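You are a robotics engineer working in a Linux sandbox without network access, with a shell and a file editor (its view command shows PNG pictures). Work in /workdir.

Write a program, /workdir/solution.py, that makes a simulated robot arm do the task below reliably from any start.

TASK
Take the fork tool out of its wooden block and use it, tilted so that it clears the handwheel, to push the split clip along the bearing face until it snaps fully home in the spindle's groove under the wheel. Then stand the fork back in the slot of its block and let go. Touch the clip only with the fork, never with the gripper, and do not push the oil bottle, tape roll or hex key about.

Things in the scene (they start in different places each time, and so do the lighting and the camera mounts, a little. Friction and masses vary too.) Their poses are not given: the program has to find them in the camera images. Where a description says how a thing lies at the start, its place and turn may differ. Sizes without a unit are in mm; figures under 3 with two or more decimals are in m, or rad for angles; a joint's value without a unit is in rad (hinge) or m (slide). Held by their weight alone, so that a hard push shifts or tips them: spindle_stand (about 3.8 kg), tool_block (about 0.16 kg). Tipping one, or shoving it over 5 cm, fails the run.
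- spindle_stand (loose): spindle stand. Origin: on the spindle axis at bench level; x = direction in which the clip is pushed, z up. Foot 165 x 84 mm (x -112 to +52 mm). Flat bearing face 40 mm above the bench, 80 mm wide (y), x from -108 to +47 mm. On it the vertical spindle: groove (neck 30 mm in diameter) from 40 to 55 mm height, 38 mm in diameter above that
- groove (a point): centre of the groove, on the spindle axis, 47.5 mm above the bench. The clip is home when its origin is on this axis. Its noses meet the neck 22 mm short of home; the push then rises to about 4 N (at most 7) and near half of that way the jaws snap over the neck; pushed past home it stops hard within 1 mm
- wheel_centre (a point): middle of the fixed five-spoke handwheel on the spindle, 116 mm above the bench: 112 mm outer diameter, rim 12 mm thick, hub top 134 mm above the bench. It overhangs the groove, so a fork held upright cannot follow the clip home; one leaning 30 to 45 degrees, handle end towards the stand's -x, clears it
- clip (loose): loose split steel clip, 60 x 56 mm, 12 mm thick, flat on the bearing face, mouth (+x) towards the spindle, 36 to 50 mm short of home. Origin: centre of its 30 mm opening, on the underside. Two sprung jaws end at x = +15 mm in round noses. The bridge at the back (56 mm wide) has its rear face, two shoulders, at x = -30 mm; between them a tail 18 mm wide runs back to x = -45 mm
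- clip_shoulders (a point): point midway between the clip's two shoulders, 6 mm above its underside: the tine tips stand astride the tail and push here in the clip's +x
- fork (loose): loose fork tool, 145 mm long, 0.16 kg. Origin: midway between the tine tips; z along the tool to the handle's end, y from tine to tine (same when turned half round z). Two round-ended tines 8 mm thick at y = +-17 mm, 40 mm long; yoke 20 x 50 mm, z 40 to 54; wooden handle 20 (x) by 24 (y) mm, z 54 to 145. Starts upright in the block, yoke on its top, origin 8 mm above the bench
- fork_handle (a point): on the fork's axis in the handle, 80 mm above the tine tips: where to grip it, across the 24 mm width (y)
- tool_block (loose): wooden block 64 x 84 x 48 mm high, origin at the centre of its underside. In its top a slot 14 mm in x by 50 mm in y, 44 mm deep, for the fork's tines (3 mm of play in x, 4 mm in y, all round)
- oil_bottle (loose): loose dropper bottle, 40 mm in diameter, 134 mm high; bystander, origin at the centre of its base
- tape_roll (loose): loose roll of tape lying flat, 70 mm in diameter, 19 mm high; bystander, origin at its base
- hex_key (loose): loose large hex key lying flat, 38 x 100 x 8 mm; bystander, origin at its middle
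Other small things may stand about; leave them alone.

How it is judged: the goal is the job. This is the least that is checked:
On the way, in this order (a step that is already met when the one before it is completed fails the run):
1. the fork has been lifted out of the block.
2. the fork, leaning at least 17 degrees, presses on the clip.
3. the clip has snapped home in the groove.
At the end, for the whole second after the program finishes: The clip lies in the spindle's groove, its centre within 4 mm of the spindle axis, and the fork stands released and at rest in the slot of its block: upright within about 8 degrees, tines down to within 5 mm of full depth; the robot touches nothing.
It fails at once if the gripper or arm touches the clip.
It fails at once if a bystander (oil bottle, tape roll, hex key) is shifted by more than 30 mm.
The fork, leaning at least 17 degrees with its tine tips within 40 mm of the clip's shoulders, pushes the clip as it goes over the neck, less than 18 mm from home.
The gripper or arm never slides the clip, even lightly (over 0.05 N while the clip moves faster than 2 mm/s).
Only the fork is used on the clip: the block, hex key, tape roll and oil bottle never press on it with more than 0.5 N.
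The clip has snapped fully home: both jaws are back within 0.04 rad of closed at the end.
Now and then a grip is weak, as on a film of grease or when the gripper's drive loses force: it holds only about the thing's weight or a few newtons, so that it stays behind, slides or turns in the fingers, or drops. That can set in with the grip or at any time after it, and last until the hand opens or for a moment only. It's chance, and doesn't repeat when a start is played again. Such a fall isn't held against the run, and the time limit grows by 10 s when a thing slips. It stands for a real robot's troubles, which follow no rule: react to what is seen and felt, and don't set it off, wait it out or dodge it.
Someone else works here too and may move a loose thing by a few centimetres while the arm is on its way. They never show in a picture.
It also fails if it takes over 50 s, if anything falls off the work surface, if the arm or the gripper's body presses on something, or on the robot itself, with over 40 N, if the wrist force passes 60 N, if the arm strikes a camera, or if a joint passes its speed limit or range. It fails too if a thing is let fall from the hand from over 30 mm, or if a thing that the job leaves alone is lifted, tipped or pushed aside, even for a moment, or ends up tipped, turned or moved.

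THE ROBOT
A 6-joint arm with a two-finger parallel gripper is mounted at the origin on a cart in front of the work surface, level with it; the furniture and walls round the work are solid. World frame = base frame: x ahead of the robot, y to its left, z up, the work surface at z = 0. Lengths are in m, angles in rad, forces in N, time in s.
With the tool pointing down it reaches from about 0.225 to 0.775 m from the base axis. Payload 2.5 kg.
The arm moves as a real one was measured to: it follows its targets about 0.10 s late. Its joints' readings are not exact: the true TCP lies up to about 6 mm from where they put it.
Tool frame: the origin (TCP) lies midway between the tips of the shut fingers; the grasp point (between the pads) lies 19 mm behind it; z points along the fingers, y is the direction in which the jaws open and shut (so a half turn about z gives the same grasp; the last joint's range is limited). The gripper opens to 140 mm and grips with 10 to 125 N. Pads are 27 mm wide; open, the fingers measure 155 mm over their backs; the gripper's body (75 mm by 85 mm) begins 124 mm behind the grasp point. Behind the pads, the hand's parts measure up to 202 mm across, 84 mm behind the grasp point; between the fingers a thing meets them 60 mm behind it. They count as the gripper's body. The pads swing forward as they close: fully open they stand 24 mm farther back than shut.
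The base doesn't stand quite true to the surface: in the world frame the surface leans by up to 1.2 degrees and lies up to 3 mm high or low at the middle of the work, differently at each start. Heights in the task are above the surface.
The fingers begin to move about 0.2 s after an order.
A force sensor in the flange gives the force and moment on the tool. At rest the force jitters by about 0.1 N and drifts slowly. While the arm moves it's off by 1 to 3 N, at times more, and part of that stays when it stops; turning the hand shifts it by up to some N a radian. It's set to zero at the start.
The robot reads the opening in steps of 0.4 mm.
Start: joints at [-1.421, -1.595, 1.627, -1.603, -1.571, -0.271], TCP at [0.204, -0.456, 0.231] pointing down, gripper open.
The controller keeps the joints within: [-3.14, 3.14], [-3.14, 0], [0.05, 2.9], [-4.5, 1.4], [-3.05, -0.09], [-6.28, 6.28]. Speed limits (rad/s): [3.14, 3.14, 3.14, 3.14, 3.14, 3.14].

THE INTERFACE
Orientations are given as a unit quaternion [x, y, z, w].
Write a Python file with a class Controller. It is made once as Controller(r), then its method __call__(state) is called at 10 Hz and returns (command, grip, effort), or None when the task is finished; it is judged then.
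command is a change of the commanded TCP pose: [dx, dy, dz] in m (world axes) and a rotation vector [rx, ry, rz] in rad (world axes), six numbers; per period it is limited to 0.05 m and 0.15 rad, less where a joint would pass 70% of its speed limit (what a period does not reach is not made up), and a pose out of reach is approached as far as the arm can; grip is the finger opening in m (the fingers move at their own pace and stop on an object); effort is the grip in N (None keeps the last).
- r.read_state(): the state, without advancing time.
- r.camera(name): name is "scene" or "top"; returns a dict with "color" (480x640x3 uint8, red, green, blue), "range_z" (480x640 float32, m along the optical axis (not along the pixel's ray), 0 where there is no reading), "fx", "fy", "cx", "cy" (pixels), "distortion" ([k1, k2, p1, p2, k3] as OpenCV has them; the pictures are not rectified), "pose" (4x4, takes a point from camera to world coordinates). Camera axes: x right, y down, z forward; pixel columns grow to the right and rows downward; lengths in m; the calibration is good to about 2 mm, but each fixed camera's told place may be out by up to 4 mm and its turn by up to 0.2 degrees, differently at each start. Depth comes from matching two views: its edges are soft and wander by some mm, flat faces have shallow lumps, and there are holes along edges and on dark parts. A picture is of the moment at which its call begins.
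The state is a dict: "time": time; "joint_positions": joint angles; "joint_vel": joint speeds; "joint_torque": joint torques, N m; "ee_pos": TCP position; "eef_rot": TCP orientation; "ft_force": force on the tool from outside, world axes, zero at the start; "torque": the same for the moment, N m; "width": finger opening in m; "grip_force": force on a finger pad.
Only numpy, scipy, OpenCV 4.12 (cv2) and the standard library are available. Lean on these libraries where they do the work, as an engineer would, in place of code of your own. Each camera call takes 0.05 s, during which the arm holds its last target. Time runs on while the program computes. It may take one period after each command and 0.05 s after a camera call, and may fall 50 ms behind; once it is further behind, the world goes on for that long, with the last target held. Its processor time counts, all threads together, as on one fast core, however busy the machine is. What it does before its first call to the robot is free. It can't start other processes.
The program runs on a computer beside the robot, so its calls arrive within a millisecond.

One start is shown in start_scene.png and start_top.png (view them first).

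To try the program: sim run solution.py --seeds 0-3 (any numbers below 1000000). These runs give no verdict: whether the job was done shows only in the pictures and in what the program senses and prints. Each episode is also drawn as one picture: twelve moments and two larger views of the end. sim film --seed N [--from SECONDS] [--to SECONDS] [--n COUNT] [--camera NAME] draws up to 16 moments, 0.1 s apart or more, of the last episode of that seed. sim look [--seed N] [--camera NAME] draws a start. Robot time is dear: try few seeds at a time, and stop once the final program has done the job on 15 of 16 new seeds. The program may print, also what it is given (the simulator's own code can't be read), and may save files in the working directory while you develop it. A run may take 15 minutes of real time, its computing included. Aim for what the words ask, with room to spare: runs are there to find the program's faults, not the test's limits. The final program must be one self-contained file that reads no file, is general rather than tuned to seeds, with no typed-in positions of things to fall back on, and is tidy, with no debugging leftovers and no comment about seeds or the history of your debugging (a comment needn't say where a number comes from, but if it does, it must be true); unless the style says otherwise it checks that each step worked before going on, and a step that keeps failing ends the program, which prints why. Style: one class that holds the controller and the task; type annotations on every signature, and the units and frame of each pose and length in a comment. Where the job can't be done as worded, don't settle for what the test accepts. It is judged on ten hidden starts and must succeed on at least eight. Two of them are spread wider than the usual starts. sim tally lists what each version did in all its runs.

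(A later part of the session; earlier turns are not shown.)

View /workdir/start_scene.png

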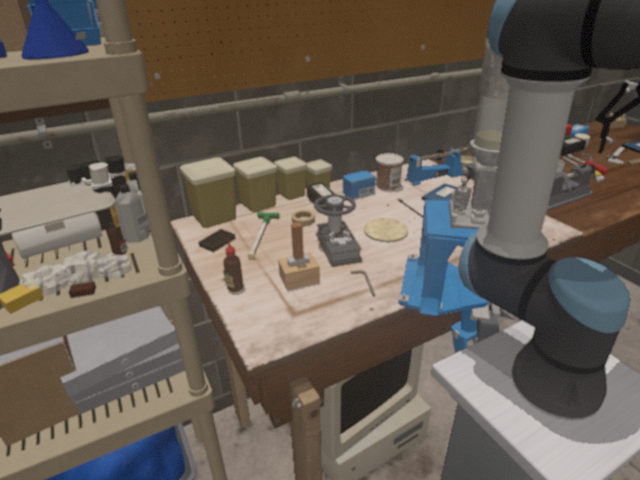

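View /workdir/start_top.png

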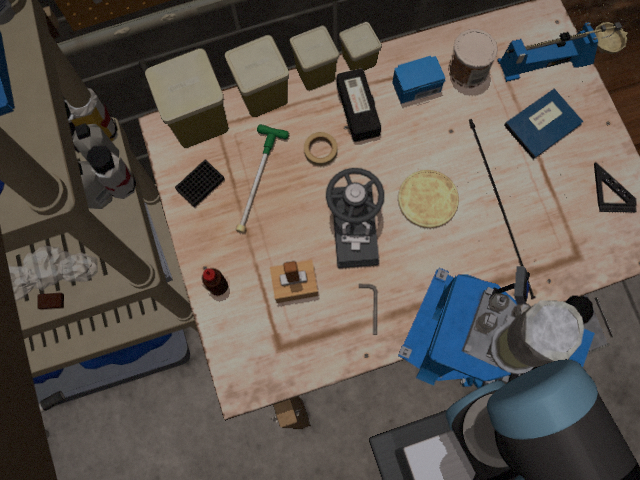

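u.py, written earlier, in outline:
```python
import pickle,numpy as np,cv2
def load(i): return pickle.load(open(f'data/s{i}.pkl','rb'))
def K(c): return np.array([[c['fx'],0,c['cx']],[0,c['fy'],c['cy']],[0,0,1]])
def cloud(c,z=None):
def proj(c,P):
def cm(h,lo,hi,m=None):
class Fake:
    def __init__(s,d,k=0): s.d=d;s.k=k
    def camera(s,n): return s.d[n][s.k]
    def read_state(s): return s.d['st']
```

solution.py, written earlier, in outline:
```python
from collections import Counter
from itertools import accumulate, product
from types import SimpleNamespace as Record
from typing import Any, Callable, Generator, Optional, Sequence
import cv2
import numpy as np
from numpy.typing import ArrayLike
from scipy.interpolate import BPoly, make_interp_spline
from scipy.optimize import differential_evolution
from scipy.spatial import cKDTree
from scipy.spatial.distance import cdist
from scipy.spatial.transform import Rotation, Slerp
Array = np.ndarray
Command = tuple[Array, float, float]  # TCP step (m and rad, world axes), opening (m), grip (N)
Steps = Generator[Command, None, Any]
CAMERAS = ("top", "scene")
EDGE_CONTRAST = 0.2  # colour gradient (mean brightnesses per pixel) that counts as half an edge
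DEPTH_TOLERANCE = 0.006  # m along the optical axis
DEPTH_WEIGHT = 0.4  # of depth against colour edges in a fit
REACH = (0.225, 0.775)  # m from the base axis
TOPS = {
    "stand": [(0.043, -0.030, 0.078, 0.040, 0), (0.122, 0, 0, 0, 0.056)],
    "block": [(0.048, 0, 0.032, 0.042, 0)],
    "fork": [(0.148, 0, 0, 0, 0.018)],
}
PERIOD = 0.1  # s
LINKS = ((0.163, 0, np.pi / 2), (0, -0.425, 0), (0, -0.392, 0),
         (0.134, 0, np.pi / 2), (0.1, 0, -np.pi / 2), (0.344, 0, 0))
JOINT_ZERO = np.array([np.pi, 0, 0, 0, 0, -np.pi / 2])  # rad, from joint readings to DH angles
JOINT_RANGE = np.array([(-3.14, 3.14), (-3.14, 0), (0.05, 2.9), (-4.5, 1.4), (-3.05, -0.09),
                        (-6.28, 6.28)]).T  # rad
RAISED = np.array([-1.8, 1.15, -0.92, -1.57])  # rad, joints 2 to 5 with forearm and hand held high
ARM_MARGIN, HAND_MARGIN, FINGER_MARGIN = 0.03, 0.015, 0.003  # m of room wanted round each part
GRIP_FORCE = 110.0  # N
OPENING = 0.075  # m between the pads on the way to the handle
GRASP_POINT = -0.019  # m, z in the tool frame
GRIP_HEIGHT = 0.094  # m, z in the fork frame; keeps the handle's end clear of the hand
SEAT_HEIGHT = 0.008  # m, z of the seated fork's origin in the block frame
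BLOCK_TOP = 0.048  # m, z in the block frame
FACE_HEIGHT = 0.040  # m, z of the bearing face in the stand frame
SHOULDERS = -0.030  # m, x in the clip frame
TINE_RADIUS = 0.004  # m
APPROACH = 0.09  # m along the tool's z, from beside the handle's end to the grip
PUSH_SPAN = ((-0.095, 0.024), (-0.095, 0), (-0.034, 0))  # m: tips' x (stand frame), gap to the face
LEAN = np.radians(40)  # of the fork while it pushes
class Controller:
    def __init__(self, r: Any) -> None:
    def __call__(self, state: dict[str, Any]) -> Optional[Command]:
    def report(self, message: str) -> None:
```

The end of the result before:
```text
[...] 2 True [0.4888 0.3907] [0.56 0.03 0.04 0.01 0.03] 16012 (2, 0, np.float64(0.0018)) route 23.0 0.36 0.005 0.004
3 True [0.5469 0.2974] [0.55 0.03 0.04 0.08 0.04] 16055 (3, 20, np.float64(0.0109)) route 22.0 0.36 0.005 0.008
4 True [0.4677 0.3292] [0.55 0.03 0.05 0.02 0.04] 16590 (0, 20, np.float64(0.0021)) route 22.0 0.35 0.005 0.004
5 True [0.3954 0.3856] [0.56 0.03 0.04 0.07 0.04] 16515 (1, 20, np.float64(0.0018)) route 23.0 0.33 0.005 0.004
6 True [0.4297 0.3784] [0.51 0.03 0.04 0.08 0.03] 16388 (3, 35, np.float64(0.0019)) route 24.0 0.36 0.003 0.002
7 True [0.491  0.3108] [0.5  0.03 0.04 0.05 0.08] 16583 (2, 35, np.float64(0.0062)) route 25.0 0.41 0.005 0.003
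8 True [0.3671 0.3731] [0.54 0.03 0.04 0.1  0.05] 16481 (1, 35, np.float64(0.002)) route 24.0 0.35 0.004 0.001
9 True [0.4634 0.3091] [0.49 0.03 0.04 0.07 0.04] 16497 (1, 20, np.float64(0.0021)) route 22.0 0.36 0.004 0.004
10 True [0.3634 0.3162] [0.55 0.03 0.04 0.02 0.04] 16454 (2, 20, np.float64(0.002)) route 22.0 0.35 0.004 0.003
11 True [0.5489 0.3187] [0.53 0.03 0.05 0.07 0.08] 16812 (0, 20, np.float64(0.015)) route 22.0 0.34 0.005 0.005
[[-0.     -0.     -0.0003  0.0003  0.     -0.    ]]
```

```bash
cd /workdir; mkdir -p log; cat > dbgtail.py <<'E'

import pickle, hashlib, copy
Base=Controller
class Rec:
    def __init__(s,r): s.r=r; s.last={}
    def camera(s,n): s.last[n]=s.r.camera(n); return s.last[n]
    def read_state(s): return s.r.read_state()
class Controller(Base):
    def __init__(s,r):
        s.L=[];s.looks=[];s.msgs=[];Base.__init__(s,Rec(r))
    def report(s,m): s.msgs.append((s.state['time'],m));Base.report(s,m)
    def snap(s): return copy.deepcopy(dict(poses=s.poses,held=s.held,target=s.target,mounts=s.mounts,bench=s.bench,st=s.state))
    def take_view(s,n):
        v=Base.take_view(s,n)
        if n=='scene': s.looks.append(dict(s.snap(),**{k:[c] for k,c in s.robot.last.items()}))
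        return v
    def choose_grip(s):
        g=Base.choose_grip(s);print('   grip y',g[:3,1].round(2),'z',g[:3,2].round(2));return g
    def fit(s,name,place,ranges,views,effort=1):
        f=Base.fit(s,name,place,ranges,views,effort)
        g=place(np.zeros((1,len(ranges))))[0]
        s.msgs.append((s.state['time'],f'      fit {name} {effort} {(s.difference(g,f.pose)*[1e3,1e3,1e3,57.3,57.3,57.3]).round(1)} o{f.outline:.2f} s{f.surface:.2f} {f.score:.3f}'))
        return f
    def __call__(s,st):
        try: c=Base.__call__(s,st)
        except Exception:
            import traceback;print(traceback.format_exc());c=None
        if s.looks and 'after' not in s.looks[-1]: s.looks[-1]['after']=s.snap()
        s.L.append((st,s.target))
        if c is not None: c=s.tamper(c)
        if c is None or (st['time']>49 and len(s.L)%20==0):
            h=hashlib.md5(np.asarray(s.looks[0]['top'][0]['pose']).tobytes()).hexdigest()[:6]
            pickle.dump((s.L,s.looks,s.msgs),open(f'log/{h}.pkl','wb'));print('log',h)
        return c
    def tamper(s,c): return c
E
cat > show.py <<'E'
import sys
from u import *
from solution import *
L,looks,msgs=pickle.load(open(f'log/{sys.argv[1]}.pkl','rb'))
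if len(sys.argv)>2:
    for st,T in L:
        if float(sys.argv[2])<=st['time']<=float(sys.argv[3]): print(f"{st['time']:.2f}",(T[:3,3]*1e3).round(1),((st['ee_pos']-T[:3,3])*1e3).round(1),st['ft_force'].round(1),st['torque'].round(2),round(st['width']*1e3,1),round(st['grip_force']))
    sys.exit()
for t,m in msgs: print(f'{t:.1f}',m)
ims=[]
for d in looks:
    C=Controller(Fake(d));C.views=[C.take_view(n) for n in CAMERAS];a=d['after'];C.mounts=a['mounts'];C.poses=a['poses']
    im=overlay(C,d,[(n,C.poses[n]) for n in('stand','fork','block','clip') if n in C.poses],C.apply(C.poses['fork'],(0,0,.04))[0],48)
    cv2.putText(im,f"{d['st']['time']:.1f}",(5,20),0,.7,(255,255,255),2);ims.append(im)
ims+=[ims[0]*0]*(len(ims)%2)
cv2.imwrite('pics/l.png',np.vstack([np.hstack(ims[i:i+2]) for i in range(0,len(ims),2)]))
c,r,_=C.body(np.array([s['joint_positions'] for s,_ in L]),.075)
dd=np.hypot(np.maximum(np.hypot(c[...,0]-.245,c[...,1]+.015)-.04,0),np.maximum(c[...,2]-.56,0))-r
print('hopper',dd[0].min(),dd[8:].min(),np.unravel_index(dd[8:].argmin(),dd[8:].shape))
E
cat solution.py dbgtail.py > dbg.py; time sim run dbg.py --seeds 0;  sim run dbg.py --seeds 6; ls pics
```

```text
seed 0: ran (31.47 s, 2.47 s of it while the program computed)
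  peaks (forces smoothed over 0.04 s; joint_speed as a share of its limit): {'wrist_N': 9.21, 'joint_speed': 0.46}
  printed:
       grip y [-0. -1.  0.] z [-0.  0. -1.]
      6.0 s  take_fork: done
      9.2 s  touch True 0.0017403722230700323
     11.7 s  stop True 9.359432673492266e-05
     12.7 s  clip [-0.00130736  0.01322862]
     12.7 s  push_clip: the clip is not home
     15.4 s  touch True 0.0018818130019132237
     17.6 s  stop True -5.089508493199456e-05
     18.6 s  clip [-0.02076901 -0.00819153]
     18.6 s  push_clip: the clip is not home
     20.8 s  touch True 0.004203683362399668
     22.9 s  stop True -0.001572223801525096
     23.9 s  clip [-0.00149853  0.01516029]
     23.9 s  push_clip: the clip is not home
     26.6 s  touch True 0.001980440143380343
     28.9 s  stop True -0.0007579912439577231
     29.9 s  clip [-0.00088868  0.01289304]
     29.9 s  push_clip: the clip is not home
     29.9 s  giving up: push_clip keeps failing: the clip is not home
    log 5d4733
seed 0 drawn, picture: /workdir/pics/film_13_0.png
1 run
seed 6: ran (33.98 s, 2.48 s of it while the program computed)
  peaks (forces smoothed over 0.04 s; joint_speed as a share of its limit): {'wrist_N': 14.56, 'joint_speed': 0.4}
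  printed:
       grip y [ 1. -0. -0.] z [ 0.    0.57 -0.82]
      6.1 s  take_fork: done
      8.9 s  the hand met something on its way
     10.2 s  touch True 0.012068203837947575
     12.9 s  stop False -0.006200137703199595
     13.9 s  clip [-0.03409964 -0.00052097]
     13.9 s  push_clip: the clip is not home
     16.0 s  touch True 0.006403830885335256
     18.8 s  stop False -0.006202522109978833
     19.8 s  clip [-0.03417769 -0.00075228]
     19.8 s  push_clip: the clip is not home
     21.4 s  the hand met something on its way
     22.6 s  touch True 0.011849231323760348
     25.4 s  stop False -0.006199922737358339
     26.4 s  clip [-0.03462816 -0.00049105]
     26.4 s  push_clip: the clip is not home
     28.6 s  touch True 0.0065899394420745
     31.4 s  stop False -0.006203934943683015
     32.4 s  clip [-0.03520497 -0.00065777]
     32.4 s  push_clip: the clip is not home
     32.4 s  giving up: push_clip keeps failing: the clip is not home
    log 4868b2
seed 6 drawn, picture: /workdir/pics/film_14_6.png
1 run
a.png
b.png
film_13_0.png
film_14_6.png
o0.png
o1.png
o2.png
z0.png
z4.png
z6.png

real	1m3.036s
user	0m0.034s
sys	0m0.005s
```

```bash
cd /workdir; python3 show.py 5d4733 | awk '$1<13.5 || /hopper/'; cp pics/l.png pics/l0.png; python3 show.py 5d4733 4 12.8; python3 show.py 4868b2| awk '$1<16 || /hopper/'
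```

View /workdir/pics/l0.png

View /workdir/pics/l.png

View /workdir/pics/film_14_6.png

```text
0.0       fit stand 1 [ 3.7 -3.8 -0.1 -0.   0.1 -4.7] o0.58 s0.61 0.825
0.0       fit block 1 [ 4.8 -2.2 -0.   0.  -0.1  6.9] o0.68 s0.60 0.922
0.0       fit stand 1 [-2.4 -3.9 -0.  -0.   0.1 -4.7] o0.57 s0.58 0.804
0.0       fit block 1 [-1.7 -3.6 -0.   0.  -0.1  7.2] o0.53 s0.64 0.781
0.0       fit stand 1 [ 0.1  0.5  0.  -0.   0.  -0.2] o0.58 s0.61 0.826
0.0       fit block 1 [-0. -0. -0.  0.  0.  0.] o0.60 s0.64 0.856
0.0       fit fork 1 [-0.8 -0.5 -0.   0.  -0.   0.6] o0.54 s0.60 0.774
3.6       fit block 1 [-0.1 -1.4 -0.   0.  -0.   0.5] o0.56 s0.75 0.859
3.6       fit fork 1 [ 0.5  0.2  0.   0.  -0.   0.7] o0.48 s0.74 0.775
6.0       fit fork 1 [-0.3 -1.   0.5  0.1  0.1  0. ] o0.45 s0.89 0.809
6.0       fit fork 3 [ 0.3 -1.1  0.4 -0.1 -0.2 -0. ] o0.45 s0.89 0.807
6.0       fit fork 1 [-1.2  0.7  0.3  0.3  0.8  0. ] o0.47 s0.88 0.819
6.0       fit stand 1 [-0.4 -0.7 -0.   0.  -0.   0.1] o0.50 s0.61 0.743
6.0       fit stand 3 [-0.4 -0.7 -0.   0.  -0.   0.1] o0.50 s0.61 0.743
6.0       fit stand 1 [ 0.  0.  0.  0. -0.  0.] o0.50 s0.61 0.746
6.0       fit clip 2 [-8.5  7.8  0.1  0.  -0.1  6. ] o0.43 s0.83 0.754
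6.0       fit clip 1 [ 0.  -0.  -0.  -0.   0.  -0.1] o0.42 s0.72 0.704
6.0 take_fork: done
7.7       fit stand 1 [ 0.4  0.5  0.   0.  -0.   0.5] o0.57 s0.63 0.816
7.7       fit stand 3 [ 0.3  0.7  0.   0.  -0.   0.7] o0.56 s0.63 0.813
7.7       fit stand 1 [-0.   0.2  0.  -0.   0.  -0.4] o0.56 s0.64 0.815
7.7       fit fork 1 [1.5 0.3 1.5 0.2 0.5 0. ] o0.52 s0.75 0.821
7.7       fit fork 3 [1.6 0.3 1.6 0.1 0.4 0. ] o0.52 s0.75 0.822
7.7       fit fork 1 [-0.3  0.1  0.3  0.1  0.2  0. ] o0.54 s0.63 0.789
7.7       fit clip 2 [-8.3  5.7  0.1  0.  -0.   2.1] o0.53 s0.79 0.842
7.7       fit clip 1 [-0.1  0.5  0.   0.  -0.   0.7] o0.53 s0.79 0.841
9.2 touch True 0.0017403722230700323
11.7 stop True 9.359432673492266e-05
12.7       fit stand 1 [-0.1  0.3  0.  -0.   0.  -0.4] o0.57 s0.68 0.842
12.7       fit fork 1 [ 2.8 -0.1  1.8 -0.3 -0.9 -0. ] o0.52 s0.76 0.817
12.7       fit fork 3 [ 3.5 -1.   3.6 -0.9 -2.5 -0. ] o0.52 s0.76 0.830
12.7       fit fork 1 [ 0.2  0.1 -0.3  0.1  0.2  0. ] o0.54 s0.76 0.844
12.7       fit clip 2 [30.8  3.8 -0.   0.  -0.1  4.5] o0.41 s0.15 0.459
12.7       fit clip 1 [-1.2 -0.3 -0.  -0.   0.  -0.8] o0.39 s0.40 0.547
12.7 clip [-0.00130736  0.01322862]
12.7 push_clip: the clip is not home
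hopper -0.006366165570240251 0.03291230294618597 (np.int64(0), np.int64(2))
4.01 [481.1 401.6 144.3] [-0.  0. 28.] [-6.3 -0.5  1.1] [-0.06  0.24  0.05] 74.8 0
4.11 [481.3 401.7 126.3] [-0.   0.1 33.3] [-5.8 -1.3  1.7] [-0.07  0.21  0.04] 74.8 0
4.21 [481.5 401.7 108.3] [-0.1 -0.  34. ] [-5.5 -1.4  0.8] [-0.07  0.24  0.05] 74.8 0
4.31 [481.6 401.7  96.3] [-0.1 -0.  28. ] [-6.3 -1.1 -0.1] [-0.09  0.24  0.05] 74.8 0
4.41 [481.7 401.8  90.3] [-0.2 -0.1 17.4] [-7.  -0.3 -0.1] [-0.08  0.25  0.07] 74.8 0
4.51 [481.7 401.8  90.3] [-0.2 -0.1  6.1] [-6.3 -1.3 -0.5] [-0.08  0.24  0.04] 74.8 0
4.61 [481.7 401.8  90.3] [-0.2 -0.1  0.8] [-6.6 -1.  -0.2] [-0.07  0.24  0.04] 74.8 0
4.71 [481.7 401.8  90.3] [-0.1 -0.  -0. ] [-6.7 -1.2  0.5] [-0.07  0.24  0.04] 74.8 0
4.81 [481.7 401.8  90.3] [-0. -0. -0.] [-6.7 -1.2  0.3] [-0.07  0.25  0.05] 52.5 0
4.91 [481.7 401.8  90.3] [ 0. -0.  0.] [-6.4 -1.2  0.2] [-0.08  0.25  0.05] 27.6 0
5.01 [481.7 401.8  90.3] [0.1 0.1 0.2] [-6.7 -1.2  2.1] [-0.13  0.26  0.05] 22.7 107
5.11 [481.7 401.7  94.7] [ 0.1  0.1 -4.1] [-6.8 -1.2  2.4] [-0.12  0.25  0.05] 22.7 107
5.21 [481.7 401.6 103.3] [ -0.2   0.  -12. ] [-6.7 -1.5 -2.5] [-0.08  0.25  0.05] 22.7 107
5.31 [481.8 401.5 116.3] [ -0.3   0.1 -20.4] [-6.  -1.5 -3.5] [-0.08  0.23  0.03] 22.7 107
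5.41 [481.8 401.3 129.3] [ -0.3   0.1 -24.3] [-6.8 -0.6 -3.4] [-0.08  0.23  0.04] 22.7 107
5.51 [481.8 401.2 142.3] [ -0.1   0.2 -24.8] [-6.7 -1.7 -2. ] [-0.07  0.24  0.04] 22.7 107
5.61 [481.9 401.1 151. ] [ -0.1   0.2 -20.4] [-6.3 -0.7 -1.9] [-0.06  0.23  0.04] 22.7 107
5.71 [481.9 401.  155.3] [  0.    0.2 -12.7] [-5.8 -1.9 -1.1] [-0.08  0.21  0.04] 22.7 107
5.81 [481.9 401.  155.3] [ 0.1  0.1 -4.5] [-6.2 -0.8 -1.6] [-0.07  0.23  0.05] 22.7 107
5.91 [481.9 401.  155.3] [ 0.1  0.  -0.7] [-6.2 -1.3 -1.5] [-0.08  0.22  0.05] 22.7 107
6.01 [479.3 399.2 161.2] [ 2.5  1.8 -6.1] [-6.4 -1.1 -2.2] [-0.08  0.23  0.04] 22.7 107
6.46 [475.1 390.  165.4] [ 5.9 10.4 -9. ] [-6.  -1.  -3.2] [-0.07  0.17  0.06] 22.7 107
6.56 [472.2 375.9 161.5] [ 6.7 20.9 -0.4] [-6.2 -1.5 -2.3] [0.04 0.12 0.03] 22.7 107
6.66 [468.7 356.3 153.7] [ 6.9 31.3  9.8] [-4.3 -0.2 -1.1] [0.09 0.29 0.05] 22.7 107
6.76 [463.8 335.9 146.5] [ 8.9 37.1 13. ] [-5.8 -0.7 -1.5] [0.17 0.5  0.04] 22.7 107
6.86 [456.6 314.1 140.7] [12.  40.  11.5] [-5.5 -1.1 -2.1] [0.22 0.84 0.04] 22.7 107
6.96 [446.9 290.7 136.3] [16.3 43.   9. ] [-6.3 -1.2 -3.8] [0.29 1.1  0.04] 22.7 107
7.06 [438.5 272.6 133.4] [17.2 39.2  6.3] [-5.7 -1.1 -4.2] [0.37 1.32 0.04] 22.7 107
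7.16 [432.8 260.7 130.8] [13.4 29.2  4.5] [-5.2 -0.4 -4.3] [ 0.33  1.67 -0.05] 22.7 107
7.26 [430.6 255.  128.2] [ 7.4 17.6  4.2] [-5.9 -1.4 -6.5] [ 0.38  1.8  -0.09] 22.7 107
7.36 [430.6 255.  128.2] [2.2 6.3 1.7] [-5.2 -2.1 -5.9] [ 0.38  1.89 -0.11] 22.7 107
7.46 [430.6 255.  128.2] [-0.   1.  -0.2] [-5.1 -1.9 -6.6] [ 0.4   1.89 -0.11] 22.7 107
7.56 [430.6 255.  128.2] [-0.2  0.1 -0.3] [-4.1 -1.4 -6. ] [ 0.48  1.77 -0.03] 22.7 107
7.66 [430.  255.  124.3] [ 0.4 -0.   3.7] [-4.1 -1.2 -6. ] [ 0.49  1.75 -0.  ] 22.7 107
8.12 [429.5 255.  120.3] [0.9 0.  6.8] [-4.5 -1.4 -5.2] [ 0.46  1.7  -0.01] 22.7 107
8.22 [429.5 255.1 117. ] [ 0.4 -0.   6.5] [-4.8 -1.8 -5.1] [ 0.47  1.76 -0.03] 22.7 107
8.32 [429.5 255.1 113.8] [-0.1 -0.1  5.9] [-4.8 -2.9 -5.4] [ 0.44  1.81 -0.05] 22.7 107
8.43 [429.4 255.1 110.6] [-0.1 -0.1  5.9] [-4.7 -2.2 -5.5] [ 0.45  1.79 -0.03] 22.7 107
8.53 [429.4 255.2 107.3] [-0.1 -0.1  5.9] [-4.8 -1.7 -5.9] [ 0.46  1.8  -0.03] 22.7 107
8.62 [429.4 255.2 107.3] [-0.1 -0.   2.6] [-4.6 -2.7 -6.1] [ 0.46  1.78 -0.04] 22.7 107
8.72 [429.4 255.2 107.3] [-0.2 -0.1  0.2] [-4.3 -2.  -6. ] [ 0.47  1.82 -0.03] 22.7 107
8.82 [429.4 255.2 106.3] [-0.2 -0.   0.7] [-4.6 -1.9 -5.8] [ 0.46  1.78 -0.03] 22.7 107
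8.93 [429.4 255.2 105.3] [-0.1 -0.   1.5] [-4.7 -2.  -5.3] [ 0.46  1.77 -0.03] 22.7 107
9.03 [429.4 255.2 104.3] [-0.1 -0.   1.6] [-4.8 -2.3 -5.5] [ 0.44  1.79 -0.05] 22.7 107
9.12 [429.4 255.2 103.3] [-0.1 -0.   1.6] [-4.8 -2.1 -5.4] [ 0.44  1.79 -0.03] 22.7 107
9.22 [429.4 255.2 106.5] [-0.1 -0.  -2.5] [-5.4 -2.3 -3.6] [ 0.25  1.39 -0.08] 22.7 107
9.32 [429.4 255.2 106.5] [-0.  -0.1 -2.3] [-4.3 -1.9 -5.3] [ 0.37  1.59 -0.04] 22.7 107
9.43 [429.4 255.2 106.5] [-0.1 -0.  -0.6] [-4.7 -2.  -5.7] [ 0.45  1.76 -0.03] 22.7 107
9.53 [432.7 253.9 106.5] [-3.4  1.3 -0.2] [-4.5 -2.1 -6.4] [ 0.45  1.8  -0.03] 22.7 107
9.62 [436.  252.6 106.5] [-5.9  2.3 -0.2] [-4.6 -1.8 -5.9] [ 0.47  1.84 -0.03] 22.7 107
9.72 [439.3 251.3 106.5] [-6.3  2.5 -0.2] [-5.1 -2.1 -6.6] [ 0.45  1.81 -0.03] 22.7 107
9.82 [442.7 250.  106.5] [-6.4  2.5 -0.2] [-4.8 -1.8 -6.1] [ 0.5   1.83 -0.01] 22.7 107
9.93 [446.  248.7 106.4] [-6.4  2.5 -0.2] [-5.1 -1.7 -6.1] [ 0.48  1.86 -0.04] 22.7 107
10.03 [449.3 247.4 106.4] [-6.4  2.5 -0.2] [-5.6 -1.1 -7. ] [ 0.49  1.88 -0.01] 22.7 107
10.12 [452.6 246.1 106.4] [-6.4  2.5 -0.2] [-4.9 -1.1 -6.4] [ 0.49  1.87 -0.01] 22.7 107
10.22 [454.9 245.3 106.4] [-5.4  2.  -0.2] [-5.8 -1.5 -6.1] [ 0.47  1.87 -0.04] 22.7 107
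10.32 [457.1 244.5 106.4] [-4.8  1.7 -0.4] [-7.7 -0.8 -5.3] [ 0.72  2.59 -0.02] 22.7 107
10.43 [459.4 243.7 106.3] [-4.7  1.7 -0.5] [-8.9 -0.3 -5.3] [ 0.89  2.95 -0.  ] 22.7 107
10.53 [461.7 242.8 106.3] [-4.8  1.7 -0.6] [-8.9 -0.6 -5.9] [0.89 2.97 0.  ] 22.7 107
10.62 [464.  242.  106.3] [-4.8  1.7 -0.6] [-7.3 -1.1 -6.4] [0.82 2.73 0.01] 22.7 107
10.72 [466.3 241.2 106.3] [-4.6  1.6 -0.4] [-6.  -1.7 -6.1] [0.61 2.16 0.01] 22.7 107
10.82 [468.6 240.4 106.3] [-4.5  1.5 -0.3] [-5.2 -2.3 -6. ] [ 0.46  1.79 -0.03] 22.7 107
10.93 [469.4 240.2 106.3] [-2.9  1.  -0.3] [-5.1 -2.1 -6.5] [ 0.47  1.82 -0.03] 22.7 109
11.03 [470.1 239.9 106.3] [-1.8  0.5 -0.3] [-4.8 -2.  -6.1] [ 0.46  1.78 -0.03] 22.7 109
11.12 [470.9 239.6 106.3] [-1.6  0.5 -0.3] [-5.2 -2.1 -6.4] [ 0.46  1.81 -0.03] 22.7 109
11.22 [471.6 239.4 106.3] [-1.6  0.5 -0.3] [-5.1 -1.9 -6.3] [ 0.46  1.81 -0.04] 22.7 109
11.32 [472.4 239.1 106.3] [-1.6  0.5 -0.3] [-5.6 -2.  -6.4] [ 0.45  1.82 -0.03] 22.7 109
11.43 [473.1 238.8 106.3] [-1.6  0.5 -0.3] [-5.3 -2.  -6.6] [ 0.49  1.89 -0.03] 22.7 109
11.53 [473.9 238.6 106.2] [-1.7  0.6 -0.4] [-8.3 -0.9 -5.7] [ 0.72  2.65 -0.04] 22.7 109
11.62 [474.6 238.3 106.2] [-1.9  0.7 -0.6] [-11.4   0.1  -4.6] [ 0.98  3.47 -0.06] 22.7 109
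11.72 [471.8 239.3 106.3] [ 1.5 -0.4 -0.9] [-14.2   1.   -4.1] [ 1.25  4.33 -0.07] 22.7 109
11.82 [468.1 240.6 107.6] [ 4.9 -1.6 -2.4] [-9.2 -0.  -6.9] [1.19 3.49 0.1 ] 22.7 109
11.93 [460.6 243.2 110.3] [10.3 -3.7 -4.1] [-3.9 -2.4 -6. ] [ 0.44  1.75 -0.02] 22.7 109
12.03 [449.4 247.1 114.3] [17.1 -6.1 -6.6] [-3.9 -2.9 -6.8] [ 0.43  1.76 -0.05] 22.7 109
12.12 [438.2 251.  118.3] [20.4 -7.2 -7.8] [-3.2 -2.7 -6.6] [ 0.44  1.74 -0.03] 22.7 109
12.22 [427.  254.9 122.4] [21.  -7.3 -7.9] [-4.2 -2.1 -5.8] [ 0.46  1.79 -0.04] 22.7 109
12.32 [419.5 257.5 125. ] [17.3 -6.  -6.6] [-4.4 -1.5 -6.2] [ 0.47  1.8  -0.02] 22.7 109
12.43 [415.8 258.8 126.4] [10.8 -3.7 -4.1] [-4.8 -1.4 -6.3] [ 0.46  1.82 -0.05] 22.7 109
12.53 [415.8 258.8 126.4] [ 3.8 -1.2 -1.6] [-4.8 -1.4 -6.2] [ 0.46  1.83 -0.02] 22.7 109
12.62 [415.8 258.8 126.4] [ 0.5 -0.1 -0.4] [-4.7 -1.9 -6.1] [ 0.47  1.83 -0.04] 22.7 109
12.72 [417.6 262.8 129.5] [-1.9 -4.  -3.3] [-4.3 -1.9 -6.2] [ 0.45  1.79 -0.03] 22.7 109
0.0       fit stand 1 [-0.1 -0.2  0.  -0.1  0.  -6.1] o0.55 s0.58 0.784
0.0       fit block 1 [-2.9 -1.2  0.   0.  -0.   0.9] o0.64 s0.59 0.879
0.0       fit stand 1 [ 5.6  1.  -0.1 -0.1  0.  -7.8] o0.49 s0.62 0.739
0.0       fit block 1 [ 0.7  0.7 -0.   0.  -0.   0.7] o0.55 s0.75 0.848
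0.0       fit stand 1 [ 0.1 -0.2 -0.  -0.   0.  -1.1] o0.54 s0.59 0.774
0.0       fit block 1 [-0.5  0.2  0.   0.  -0.   0. ] o0.59 s0.66 0.855
0.0       fit fork 1 [ 1.3  0.2 -0.   0.  -0.   0.1] o0.53 s0.70 0.812
3.7       fit block 1 [-0.  -0.2  0.  -0.   0.  -0.9] o0.56 s0.74 0.852
3.7       fit fork 1 [ 0.   0.5  0.  -0.   0.  -0.4] o0.53 s0.68 0.799
6.1       fit fork 1 [ 5.5  0.7 -0.4 -0.4 -0.1  0. ] o0.49 s0.86 0.833
6.1       fit fork 3 [ 5.3 -0.1 -0.1 -0.8 -0.2  0. ] o0.49 s0.87 0.840
6.1       fit fork 1 [ 0.6  0.4  0.6  0.3  0.1 -0. ] o0.49 s0.88 0.841
6.1       fit stand 1 [0. 0. 0. 0. 0. 0.] o0.52 s0.59 0.756
6.1       fit stand 3 [ 0.2 -0.2 -0.   0.  -0.   0.3] o0.52 s0.60 0.757
6.1       fit stand 1 [-0. -0.  0.  0. -0.  0.] o0.52 s0.61 0.761
6.1       fit clip 2 [-7.  -0.1  0.1 -0.   0.  -2.9] o0.51 s0.76 0.814
6.1       fit clip 1 [ 0. -0. -0. -0.  0. -0.] o0.51 s0.76 0.815
6.1 take_fork: done
8.1       fit stand 1 [-0.1 -0.1  0.  -0.   0.  -0.2] o0.52 s0.65 0.776
8.1       fit stand 3 [-0.  -0.3 -0.  -0.   0.  -0.3] o0.51 s0.65 0.773
8.1       fit stand 1 [ 0.   0.2  0.   0.  -0.   0.1] o0.52 s0.66 0.787
8.1       fit fork 1 [ 9.9 -2.2  3.4 -0.3  0.  -0.3] o0.52 s0.60 0.751
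8.1       fit fork 3 [10.5 -2.9 -0.8 -0.3  0.  -0.3] o0.52 s0.54 0.731
8.1       fit fork 1 [-1.4  1.4  5.  -0.1  0.  -0.1] o0.53 s0.57 0.754
8.1       fit clip 2 [ 3.1  6.2 -0.   0.2 -0.  12.1] o0.46 s0.58 0.693
8.1       fit clip 1 [ 1.6  0.1 -0.   0.  -0.   0.7] o0.47 s0.54 0.681
8.9 the hand met something on its way
10.2 touch True 0.012068203837947575
12.9 stop False -0.006200137703199595
13.9       fit stand 1 [-0.7 -0.2  0.   0.  -0.   0.3] o0.52 s0.67 0.787
13.9       fit fork 1 [ 9.5 -0.7  4.   0.2 -0.   0.1] o0.53 s0.78 0.839
13.9       fit fork 3 [ 9.7 -1.5  0.5 -0.   0.  -0. ] o0.52 s0.64 0.769
13.9       fit fork 1 [-0.3  0.4  3.6 -0.3  0.  -0.3] o0.54 s0.78 0.849
13.9       fit clip 2 [-6.1  0.3  0.1 -0.   0.  -2.8] o0.55 s0.85 0.885
13.9       fit clip 1 [-0.  -0.1 -0.  -0.   0.  -0.1] o0.54 s0.84 0.876
13.9 clip [-0.03409964 -0.00052097]
13.9 push_clip: the clip is not home
14.6       fit stand 1 [ 0.1 -0.3 -0.  -0.   0.  -0.7] o0.52 s0.65 0.779
14.6       fit fork 1 [10.3 -0.7 -1.   0.3 -0.   0.2] o0.52 s0.73 0.802
14.6       fit fork 3 [10.2 -2.4 -1.5 -0.   0.  -0. ] o0.52 s0.72 0.803
14.6       fit fork 1 [-0.2 -0.1  0.7 -0.1  0.  -0.1] o0.53 s0.69 0.804
14.6       fit clip 2 [ 3.8  6.3 -0.   0.2 -0.  13. ] o0.46 s0.61 0.703
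14.6       fit clip 1 [ 1.4  0.1 -0.   0.  -0.   0.4] o0.46 s0.60 0.700
hopper -0.006366165570240251 0.03637818623415777 (np.int64(9), np.int64(16))
```

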